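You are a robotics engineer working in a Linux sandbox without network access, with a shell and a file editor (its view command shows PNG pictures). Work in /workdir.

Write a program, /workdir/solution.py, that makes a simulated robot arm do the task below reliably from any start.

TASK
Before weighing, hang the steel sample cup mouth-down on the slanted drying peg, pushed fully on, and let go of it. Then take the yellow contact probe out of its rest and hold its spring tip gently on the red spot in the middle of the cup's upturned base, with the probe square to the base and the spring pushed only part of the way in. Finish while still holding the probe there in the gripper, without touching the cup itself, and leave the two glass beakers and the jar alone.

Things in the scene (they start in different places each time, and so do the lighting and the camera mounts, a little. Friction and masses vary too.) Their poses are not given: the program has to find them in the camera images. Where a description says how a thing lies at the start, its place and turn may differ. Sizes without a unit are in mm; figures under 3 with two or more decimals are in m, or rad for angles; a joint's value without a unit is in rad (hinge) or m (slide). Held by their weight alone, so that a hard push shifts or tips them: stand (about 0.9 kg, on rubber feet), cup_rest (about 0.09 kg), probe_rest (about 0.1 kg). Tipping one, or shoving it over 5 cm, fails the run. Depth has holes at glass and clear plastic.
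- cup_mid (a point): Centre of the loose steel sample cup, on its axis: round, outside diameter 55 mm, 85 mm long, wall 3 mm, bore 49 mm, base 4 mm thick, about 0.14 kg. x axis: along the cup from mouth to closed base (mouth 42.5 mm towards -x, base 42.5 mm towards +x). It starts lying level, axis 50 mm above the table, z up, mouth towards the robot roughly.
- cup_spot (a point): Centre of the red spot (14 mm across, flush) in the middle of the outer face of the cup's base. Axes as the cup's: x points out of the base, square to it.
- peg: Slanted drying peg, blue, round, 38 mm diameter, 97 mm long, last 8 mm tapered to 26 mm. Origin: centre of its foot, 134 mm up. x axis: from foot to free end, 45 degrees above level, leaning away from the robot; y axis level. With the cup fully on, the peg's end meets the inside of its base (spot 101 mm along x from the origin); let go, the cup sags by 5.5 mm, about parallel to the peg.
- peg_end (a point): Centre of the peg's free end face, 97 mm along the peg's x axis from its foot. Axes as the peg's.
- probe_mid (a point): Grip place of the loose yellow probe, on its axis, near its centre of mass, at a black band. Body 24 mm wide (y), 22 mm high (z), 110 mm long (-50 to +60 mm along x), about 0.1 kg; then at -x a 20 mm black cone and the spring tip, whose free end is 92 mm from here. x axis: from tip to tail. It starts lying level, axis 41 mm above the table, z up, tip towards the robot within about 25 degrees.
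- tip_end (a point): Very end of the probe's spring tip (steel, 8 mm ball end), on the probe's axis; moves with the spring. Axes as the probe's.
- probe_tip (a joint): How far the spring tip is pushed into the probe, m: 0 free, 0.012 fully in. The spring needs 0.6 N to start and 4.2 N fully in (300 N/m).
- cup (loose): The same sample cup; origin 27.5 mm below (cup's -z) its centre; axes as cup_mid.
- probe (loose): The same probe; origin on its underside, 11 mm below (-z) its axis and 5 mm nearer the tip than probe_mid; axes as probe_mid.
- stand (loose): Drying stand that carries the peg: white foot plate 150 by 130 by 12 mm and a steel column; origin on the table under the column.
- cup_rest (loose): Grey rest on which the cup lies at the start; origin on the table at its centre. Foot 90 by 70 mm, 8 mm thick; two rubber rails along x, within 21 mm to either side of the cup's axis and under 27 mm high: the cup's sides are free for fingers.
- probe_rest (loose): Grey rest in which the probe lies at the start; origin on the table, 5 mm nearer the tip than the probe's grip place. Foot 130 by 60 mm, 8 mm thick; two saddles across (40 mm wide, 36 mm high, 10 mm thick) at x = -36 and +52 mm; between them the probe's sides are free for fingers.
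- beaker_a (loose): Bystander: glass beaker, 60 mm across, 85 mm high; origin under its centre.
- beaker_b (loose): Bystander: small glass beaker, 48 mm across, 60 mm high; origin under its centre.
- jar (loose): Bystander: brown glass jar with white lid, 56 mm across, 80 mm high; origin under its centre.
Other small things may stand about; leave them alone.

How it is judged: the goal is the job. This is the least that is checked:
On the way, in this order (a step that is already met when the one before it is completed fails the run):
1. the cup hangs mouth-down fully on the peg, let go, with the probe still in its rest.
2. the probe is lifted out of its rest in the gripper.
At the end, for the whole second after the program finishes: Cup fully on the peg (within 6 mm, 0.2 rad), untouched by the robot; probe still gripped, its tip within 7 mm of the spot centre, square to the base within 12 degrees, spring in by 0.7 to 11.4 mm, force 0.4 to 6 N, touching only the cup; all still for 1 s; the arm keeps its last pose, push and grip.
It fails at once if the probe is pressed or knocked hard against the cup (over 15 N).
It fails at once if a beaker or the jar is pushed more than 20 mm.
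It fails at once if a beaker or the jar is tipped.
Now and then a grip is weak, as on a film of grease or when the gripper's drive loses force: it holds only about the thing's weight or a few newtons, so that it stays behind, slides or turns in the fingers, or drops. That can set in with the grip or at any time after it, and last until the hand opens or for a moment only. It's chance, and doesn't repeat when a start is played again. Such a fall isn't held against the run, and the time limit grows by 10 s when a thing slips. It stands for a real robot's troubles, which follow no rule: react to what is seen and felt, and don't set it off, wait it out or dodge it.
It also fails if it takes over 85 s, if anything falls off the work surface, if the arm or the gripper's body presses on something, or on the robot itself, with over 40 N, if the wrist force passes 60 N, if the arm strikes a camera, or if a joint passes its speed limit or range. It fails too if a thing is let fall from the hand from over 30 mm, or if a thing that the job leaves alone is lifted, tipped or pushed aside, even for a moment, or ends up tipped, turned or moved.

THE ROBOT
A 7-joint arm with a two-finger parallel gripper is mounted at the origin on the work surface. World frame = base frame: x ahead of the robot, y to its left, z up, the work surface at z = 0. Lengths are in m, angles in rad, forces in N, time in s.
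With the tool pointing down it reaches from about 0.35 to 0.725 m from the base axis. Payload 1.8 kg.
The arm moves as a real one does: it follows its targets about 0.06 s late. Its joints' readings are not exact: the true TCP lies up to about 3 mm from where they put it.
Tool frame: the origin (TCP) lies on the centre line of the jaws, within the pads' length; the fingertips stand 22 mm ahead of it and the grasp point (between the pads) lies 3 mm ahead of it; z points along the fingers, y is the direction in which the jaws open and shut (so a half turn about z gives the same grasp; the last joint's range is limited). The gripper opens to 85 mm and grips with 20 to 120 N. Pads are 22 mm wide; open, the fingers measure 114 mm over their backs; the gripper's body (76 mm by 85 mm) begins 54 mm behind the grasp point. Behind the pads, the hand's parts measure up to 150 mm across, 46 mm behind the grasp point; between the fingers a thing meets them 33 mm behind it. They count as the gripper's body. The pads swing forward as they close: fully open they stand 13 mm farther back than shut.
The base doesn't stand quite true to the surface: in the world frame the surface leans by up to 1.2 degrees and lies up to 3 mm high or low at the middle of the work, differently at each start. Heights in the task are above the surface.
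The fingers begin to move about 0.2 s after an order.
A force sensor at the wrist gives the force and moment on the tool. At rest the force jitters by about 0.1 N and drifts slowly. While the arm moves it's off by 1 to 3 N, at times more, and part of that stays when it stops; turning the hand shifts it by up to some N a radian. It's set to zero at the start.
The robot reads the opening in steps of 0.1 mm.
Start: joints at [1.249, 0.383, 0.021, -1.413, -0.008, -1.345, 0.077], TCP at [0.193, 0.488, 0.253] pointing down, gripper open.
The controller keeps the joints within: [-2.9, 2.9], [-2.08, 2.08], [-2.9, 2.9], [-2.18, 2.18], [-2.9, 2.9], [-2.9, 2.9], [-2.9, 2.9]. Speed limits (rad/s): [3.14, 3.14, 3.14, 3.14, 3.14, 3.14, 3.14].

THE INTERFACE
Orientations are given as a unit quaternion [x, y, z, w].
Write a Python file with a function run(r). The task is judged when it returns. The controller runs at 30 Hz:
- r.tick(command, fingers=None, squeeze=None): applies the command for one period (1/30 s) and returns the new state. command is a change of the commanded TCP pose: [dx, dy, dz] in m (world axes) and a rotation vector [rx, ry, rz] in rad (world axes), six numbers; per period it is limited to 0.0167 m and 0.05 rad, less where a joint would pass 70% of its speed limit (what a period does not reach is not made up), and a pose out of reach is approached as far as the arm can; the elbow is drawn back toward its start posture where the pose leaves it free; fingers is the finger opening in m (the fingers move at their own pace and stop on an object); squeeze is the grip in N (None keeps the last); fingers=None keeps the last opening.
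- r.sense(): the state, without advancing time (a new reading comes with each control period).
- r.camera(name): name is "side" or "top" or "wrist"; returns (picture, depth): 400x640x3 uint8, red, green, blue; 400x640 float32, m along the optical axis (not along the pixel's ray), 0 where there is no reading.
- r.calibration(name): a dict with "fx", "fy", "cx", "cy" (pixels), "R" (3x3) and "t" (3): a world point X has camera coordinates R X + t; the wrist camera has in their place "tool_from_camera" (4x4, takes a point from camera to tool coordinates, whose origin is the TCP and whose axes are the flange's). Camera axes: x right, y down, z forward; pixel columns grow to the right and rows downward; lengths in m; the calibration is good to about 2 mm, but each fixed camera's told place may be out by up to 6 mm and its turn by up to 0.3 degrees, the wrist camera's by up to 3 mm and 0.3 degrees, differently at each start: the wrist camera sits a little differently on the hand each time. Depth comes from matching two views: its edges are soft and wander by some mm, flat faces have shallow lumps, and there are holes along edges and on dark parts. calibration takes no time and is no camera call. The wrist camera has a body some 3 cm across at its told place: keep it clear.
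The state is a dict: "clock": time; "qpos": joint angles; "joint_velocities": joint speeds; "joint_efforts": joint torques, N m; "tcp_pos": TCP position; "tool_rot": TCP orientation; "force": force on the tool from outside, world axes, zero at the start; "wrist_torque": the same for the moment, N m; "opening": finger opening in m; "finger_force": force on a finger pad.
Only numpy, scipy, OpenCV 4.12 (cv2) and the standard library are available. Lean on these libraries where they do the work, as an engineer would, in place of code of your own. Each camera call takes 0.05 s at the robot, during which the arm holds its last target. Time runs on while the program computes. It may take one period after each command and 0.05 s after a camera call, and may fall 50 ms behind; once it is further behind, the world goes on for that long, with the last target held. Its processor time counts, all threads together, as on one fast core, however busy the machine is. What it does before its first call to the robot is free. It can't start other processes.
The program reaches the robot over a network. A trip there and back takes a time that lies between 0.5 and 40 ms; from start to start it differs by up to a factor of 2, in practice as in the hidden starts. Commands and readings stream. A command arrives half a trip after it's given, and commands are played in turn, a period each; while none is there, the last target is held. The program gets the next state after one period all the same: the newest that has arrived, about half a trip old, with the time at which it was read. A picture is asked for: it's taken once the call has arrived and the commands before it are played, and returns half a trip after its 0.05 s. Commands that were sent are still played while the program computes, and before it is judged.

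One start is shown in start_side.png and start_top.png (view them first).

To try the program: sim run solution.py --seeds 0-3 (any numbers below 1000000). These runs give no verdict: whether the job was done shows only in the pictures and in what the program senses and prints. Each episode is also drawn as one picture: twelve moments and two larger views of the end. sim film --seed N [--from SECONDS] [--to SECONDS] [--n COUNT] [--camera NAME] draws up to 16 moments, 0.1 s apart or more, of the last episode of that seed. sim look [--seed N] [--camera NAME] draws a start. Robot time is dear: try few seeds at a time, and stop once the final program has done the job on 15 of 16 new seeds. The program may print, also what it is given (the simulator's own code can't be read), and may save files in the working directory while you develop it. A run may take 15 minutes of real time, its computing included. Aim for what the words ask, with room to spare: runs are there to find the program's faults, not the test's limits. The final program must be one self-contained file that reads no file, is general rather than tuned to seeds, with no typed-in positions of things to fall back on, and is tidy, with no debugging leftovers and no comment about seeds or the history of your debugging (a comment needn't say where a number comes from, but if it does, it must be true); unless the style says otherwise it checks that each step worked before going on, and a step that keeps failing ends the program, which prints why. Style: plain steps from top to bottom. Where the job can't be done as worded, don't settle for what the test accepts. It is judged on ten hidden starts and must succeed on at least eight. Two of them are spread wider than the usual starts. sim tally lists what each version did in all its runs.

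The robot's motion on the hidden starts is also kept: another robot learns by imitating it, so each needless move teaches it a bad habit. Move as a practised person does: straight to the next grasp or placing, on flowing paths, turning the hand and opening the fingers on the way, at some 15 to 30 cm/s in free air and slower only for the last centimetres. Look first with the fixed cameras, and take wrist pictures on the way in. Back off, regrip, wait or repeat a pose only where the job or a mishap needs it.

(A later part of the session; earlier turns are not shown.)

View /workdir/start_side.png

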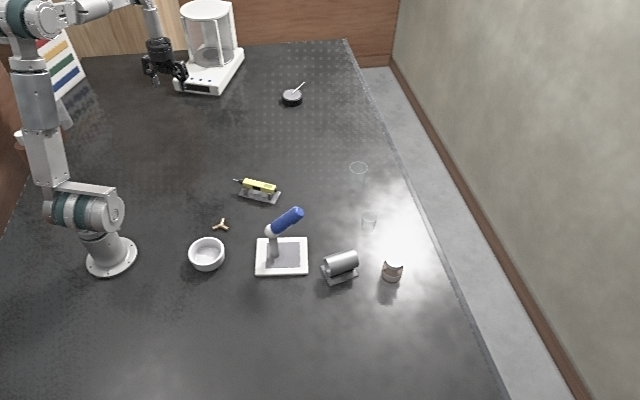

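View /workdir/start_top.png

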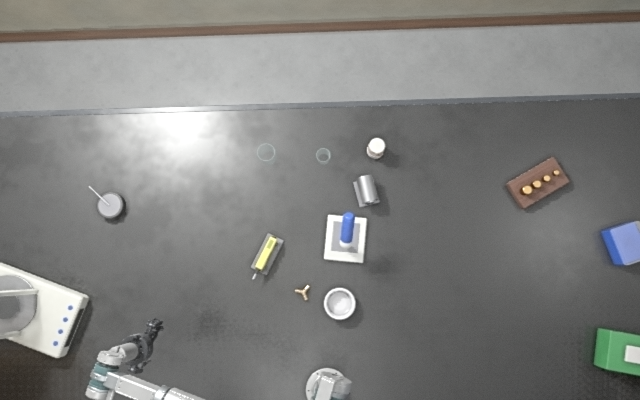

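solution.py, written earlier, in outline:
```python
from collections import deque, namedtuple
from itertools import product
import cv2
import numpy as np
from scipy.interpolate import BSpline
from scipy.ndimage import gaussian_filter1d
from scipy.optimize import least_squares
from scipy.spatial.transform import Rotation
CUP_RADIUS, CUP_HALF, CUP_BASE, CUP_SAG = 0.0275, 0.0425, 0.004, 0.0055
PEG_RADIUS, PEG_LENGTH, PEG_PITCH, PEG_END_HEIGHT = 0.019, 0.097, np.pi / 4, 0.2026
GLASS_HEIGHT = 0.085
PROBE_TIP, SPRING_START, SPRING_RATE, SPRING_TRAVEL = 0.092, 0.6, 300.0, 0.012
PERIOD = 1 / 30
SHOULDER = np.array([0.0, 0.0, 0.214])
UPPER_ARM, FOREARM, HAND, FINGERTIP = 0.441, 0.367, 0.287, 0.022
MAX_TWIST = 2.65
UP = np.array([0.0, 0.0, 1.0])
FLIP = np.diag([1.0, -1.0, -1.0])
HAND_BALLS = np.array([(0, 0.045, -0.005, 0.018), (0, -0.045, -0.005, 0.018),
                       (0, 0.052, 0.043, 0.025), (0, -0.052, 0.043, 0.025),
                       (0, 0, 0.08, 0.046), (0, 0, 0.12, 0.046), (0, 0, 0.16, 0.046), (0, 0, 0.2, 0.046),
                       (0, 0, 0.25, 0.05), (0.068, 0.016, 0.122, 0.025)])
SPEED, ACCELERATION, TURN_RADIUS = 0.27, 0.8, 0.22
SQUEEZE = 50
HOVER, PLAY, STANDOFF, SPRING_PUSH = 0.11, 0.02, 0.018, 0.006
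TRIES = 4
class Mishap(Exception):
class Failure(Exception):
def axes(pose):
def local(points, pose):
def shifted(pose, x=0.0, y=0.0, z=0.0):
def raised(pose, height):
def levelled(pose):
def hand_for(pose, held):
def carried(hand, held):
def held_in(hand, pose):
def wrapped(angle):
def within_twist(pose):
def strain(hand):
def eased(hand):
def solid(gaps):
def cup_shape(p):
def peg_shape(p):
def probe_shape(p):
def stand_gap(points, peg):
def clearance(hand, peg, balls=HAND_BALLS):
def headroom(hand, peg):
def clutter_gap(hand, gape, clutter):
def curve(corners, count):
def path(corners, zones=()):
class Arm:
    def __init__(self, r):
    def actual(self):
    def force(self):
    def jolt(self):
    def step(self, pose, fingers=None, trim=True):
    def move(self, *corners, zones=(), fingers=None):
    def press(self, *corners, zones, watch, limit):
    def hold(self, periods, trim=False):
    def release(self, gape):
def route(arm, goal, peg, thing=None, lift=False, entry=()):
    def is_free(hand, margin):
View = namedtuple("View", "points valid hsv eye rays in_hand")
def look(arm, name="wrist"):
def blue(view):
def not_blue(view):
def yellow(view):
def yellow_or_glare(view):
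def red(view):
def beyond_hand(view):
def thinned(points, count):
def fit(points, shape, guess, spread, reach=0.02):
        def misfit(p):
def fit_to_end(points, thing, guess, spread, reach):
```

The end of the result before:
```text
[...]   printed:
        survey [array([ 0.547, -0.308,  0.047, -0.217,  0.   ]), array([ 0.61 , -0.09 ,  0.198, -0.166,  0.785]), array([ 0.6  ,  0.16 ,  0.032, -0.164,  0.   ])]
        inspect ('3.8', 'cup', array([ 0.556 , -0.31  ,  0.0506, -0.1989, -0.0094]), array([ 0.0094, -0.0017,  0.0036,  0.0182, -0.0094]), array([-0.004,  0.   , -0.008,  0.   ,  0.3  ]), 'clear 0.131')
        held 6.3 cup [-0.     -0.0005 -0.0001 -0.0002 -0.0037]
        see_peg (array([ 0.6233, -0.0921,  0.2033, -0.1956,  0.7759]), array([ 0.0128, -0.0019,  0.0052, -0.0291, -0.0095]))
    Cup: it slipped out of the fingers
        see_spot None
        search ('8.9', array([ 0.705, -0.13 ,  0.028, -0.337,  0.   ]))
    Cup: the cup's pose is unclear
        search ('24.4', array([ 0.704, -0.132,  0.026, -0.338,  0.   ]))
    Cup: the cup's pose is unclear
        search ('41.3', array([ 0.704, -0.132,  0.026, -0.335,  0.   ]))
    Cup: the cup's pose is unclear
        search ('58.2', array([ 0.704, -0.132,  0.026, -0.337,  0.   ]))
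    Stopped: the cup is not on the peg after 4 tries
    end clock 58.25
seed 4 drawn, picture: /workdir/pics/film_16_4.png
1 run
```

```bash
cd /workdir; python3 - <<'E'
import pickle
d=pickle.load(open('data/run_4i.pkl','rb'));d['pics']=d['pics'][2:11];d['log']=d['log'][:700];pickle.dump(d,open('data/run_4j.pkl','wb'))
E
python3 show.py 4j
```

View /workdir/pics/a.png

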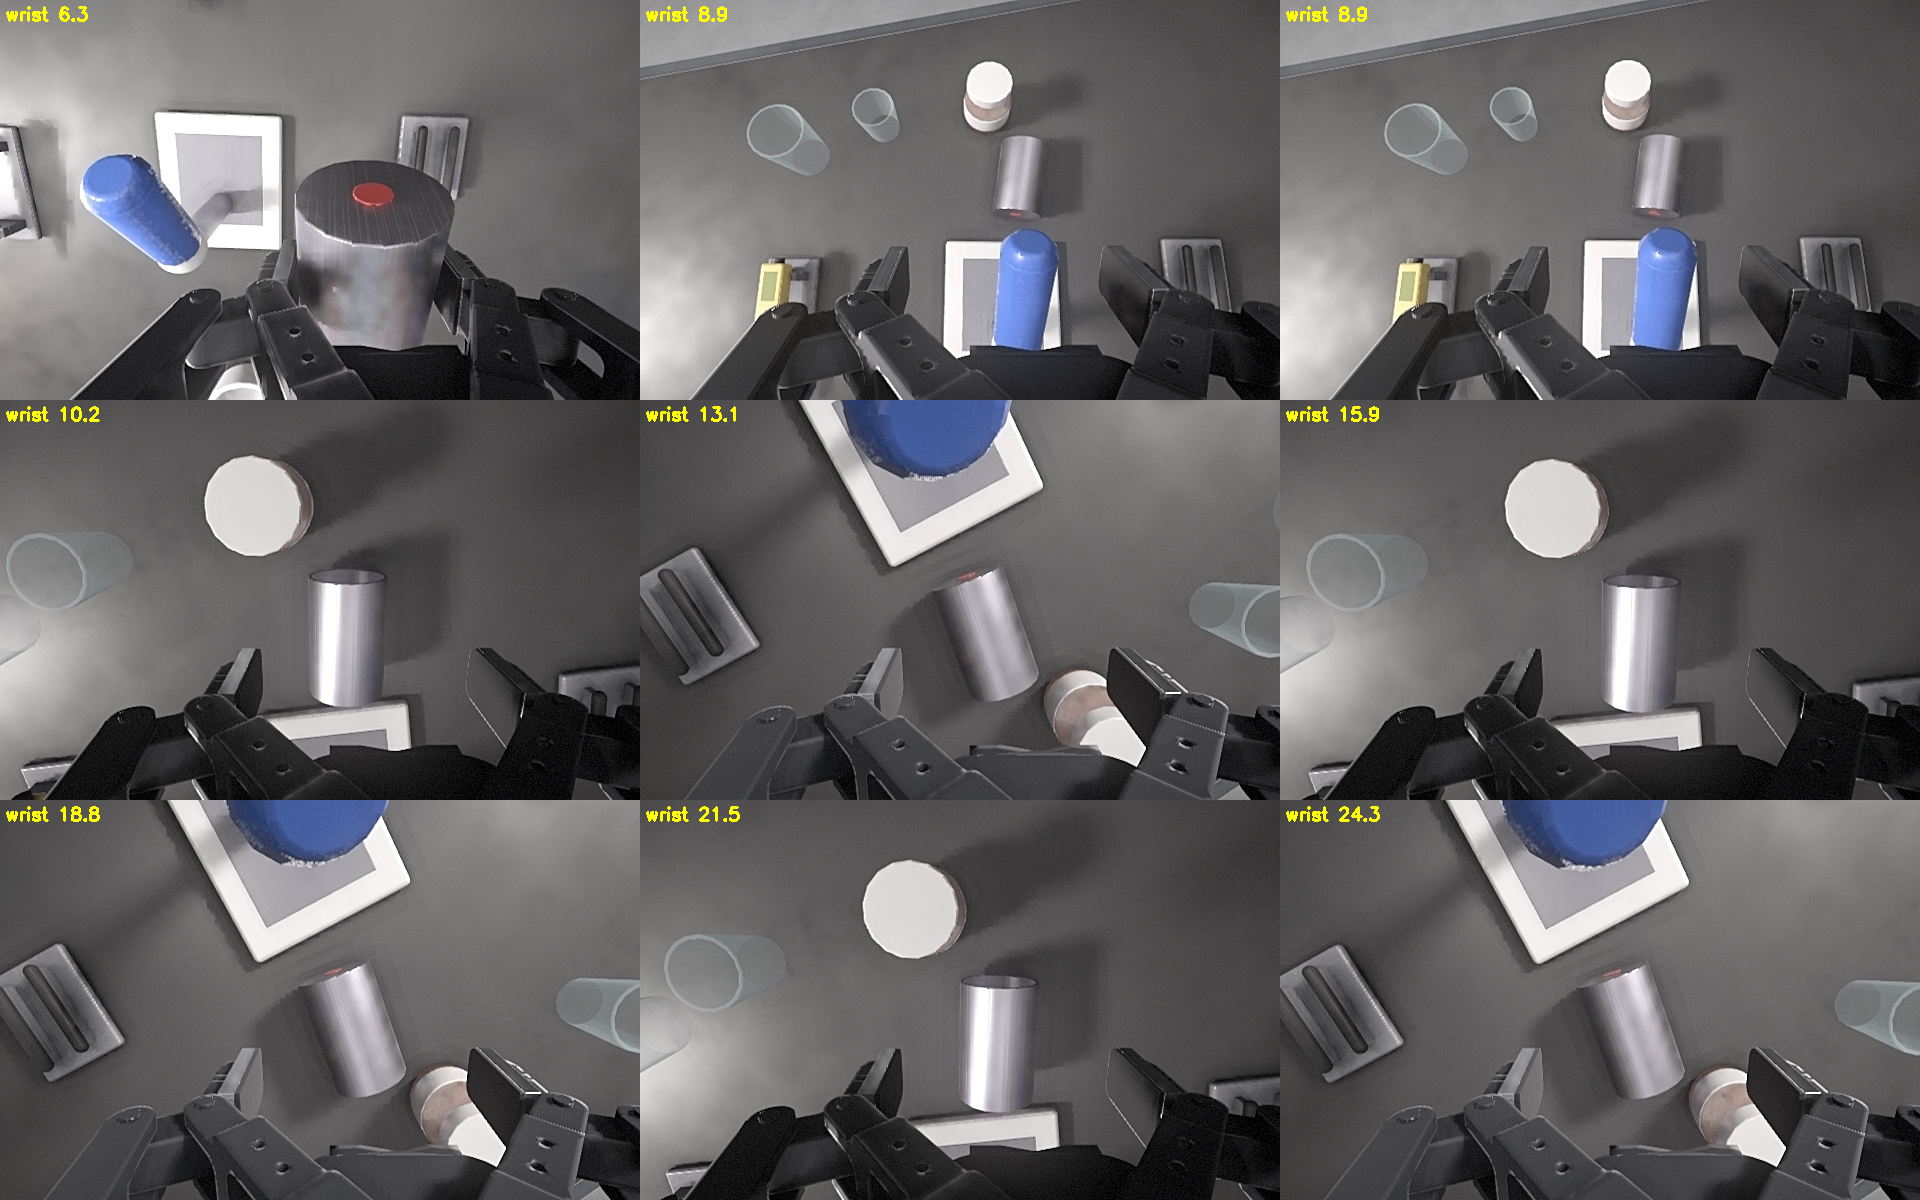

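```bash
cd /workdir; cat > t4.py <<'E'
import pickle,sys
from solution import *
np.set_printoptions(precision=3,suppress=True,linewidth=160)
class F:
    def __init__(s,p):s.p=p;s.r=s;s.k=0
    def calibration(s,n):return s.p[4]
    def sense(s):s.k+=1;return s.p[1+s.k]
    def camera(s,n):return s.p[1]
if __name__=='__main__':
 d=pickle.load(open('data/run_4j.pkl','rb'))
 for p in d['pics']:
    v=look(F(p));h=v.hsv
    m=((h[...,0]<8)|(h[...,0]>170))&(h[...,2]>30)
    x=Rotation.from_quat(p[2]['tool_rot']).as_matrix()[:,0]
    print(p[2]['clock'],p[2]['qpos'],p[2]['tcp_pos'],'twist %.2f pitch %.2f'%(np.arctan2(x[1],x[0])-np.arctan2(*p[2]['tcp_pos'][1::-1]),np.arcsin(x[2])),[(m&(h[...,1]>t)).sum() for t in(50,70,90)],(red(v)&v.valid).sum())
E
python3 t4.py
```

```text
6.35 [-0.291  0.621  0.004 -1.02  -0.013 -1.539 -0.122] [ 0.575 -0.212  0.261] twist 0.19 pitch -0.04 [np.int64(1168), np.int64(1012), np.int64(860)] 863
8.8833 [ 0.055  0.297 -0.074 -1.55  -0.084 -0.823  0.222] [ 0.608 -0.062  0.287] twist -0.09 pitch 0.48 [np.int64(57), np.int64(18), np.int64(0)] 0
8.95 [ 0.054  0.297 -0.076 -1.553 -0.084 -0.821  0.224] [ 0.607 -0.064  0.286] twist -0.09 pitch 0.48 [np.int64(57), np.int64(24), np.int64(0)] 0
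10.25 [-0.178  0.992  0.12  -0.645 -0.105 -1.506  0.233] [ 0.728 -0.142  0.139] twist -0.15 pitch 0.00 [np.int64(1), np.int64(0), np.int64(0)] 0
13.1 [-0.306  0.937  0.453 -0.735 -0.29  -1.611 -2.464] [ 0.697 -0.125  0.15 ] twist 2.63 pitch 0.11 [np.int64(209), np.int64(38), np.int64(2)] 3
15.9167 [-0.125  0.985 -0.02  -0.676  0.021 -1.447  0.189] [ 0.731 -0.132  0.139] twist -0.15 pitch 0.03 [np.int64(0), np.int64(0), np.int64(0)] 0
18.75 [-0.3    0.94   0.415 -0.728 -0.264 -1.606 -2.483] [ 0.696 -0.131  0.148] twist 2.64 pitch 0.11 [np.int64(215), np.int64(13), np.int64(0)] 3
21.5167 [-0.122  0.986 -0.031 -0.674  0.026 -1.447  0.185] [ 0.731 -0.134  0.14 ] twist -0.15 pitch 0.04 [np.int64(0), np.int64(0), np.int64(0)] 0
24.3333 [-0.298  0.94   0.413 -0.728 -0.261 -1.607 -2.484] [ 0.696 -0.13   0.148] twist 2.64 pitch 0.11 [np.int64(220), np.int64(15), np.int64(0)] 2
```

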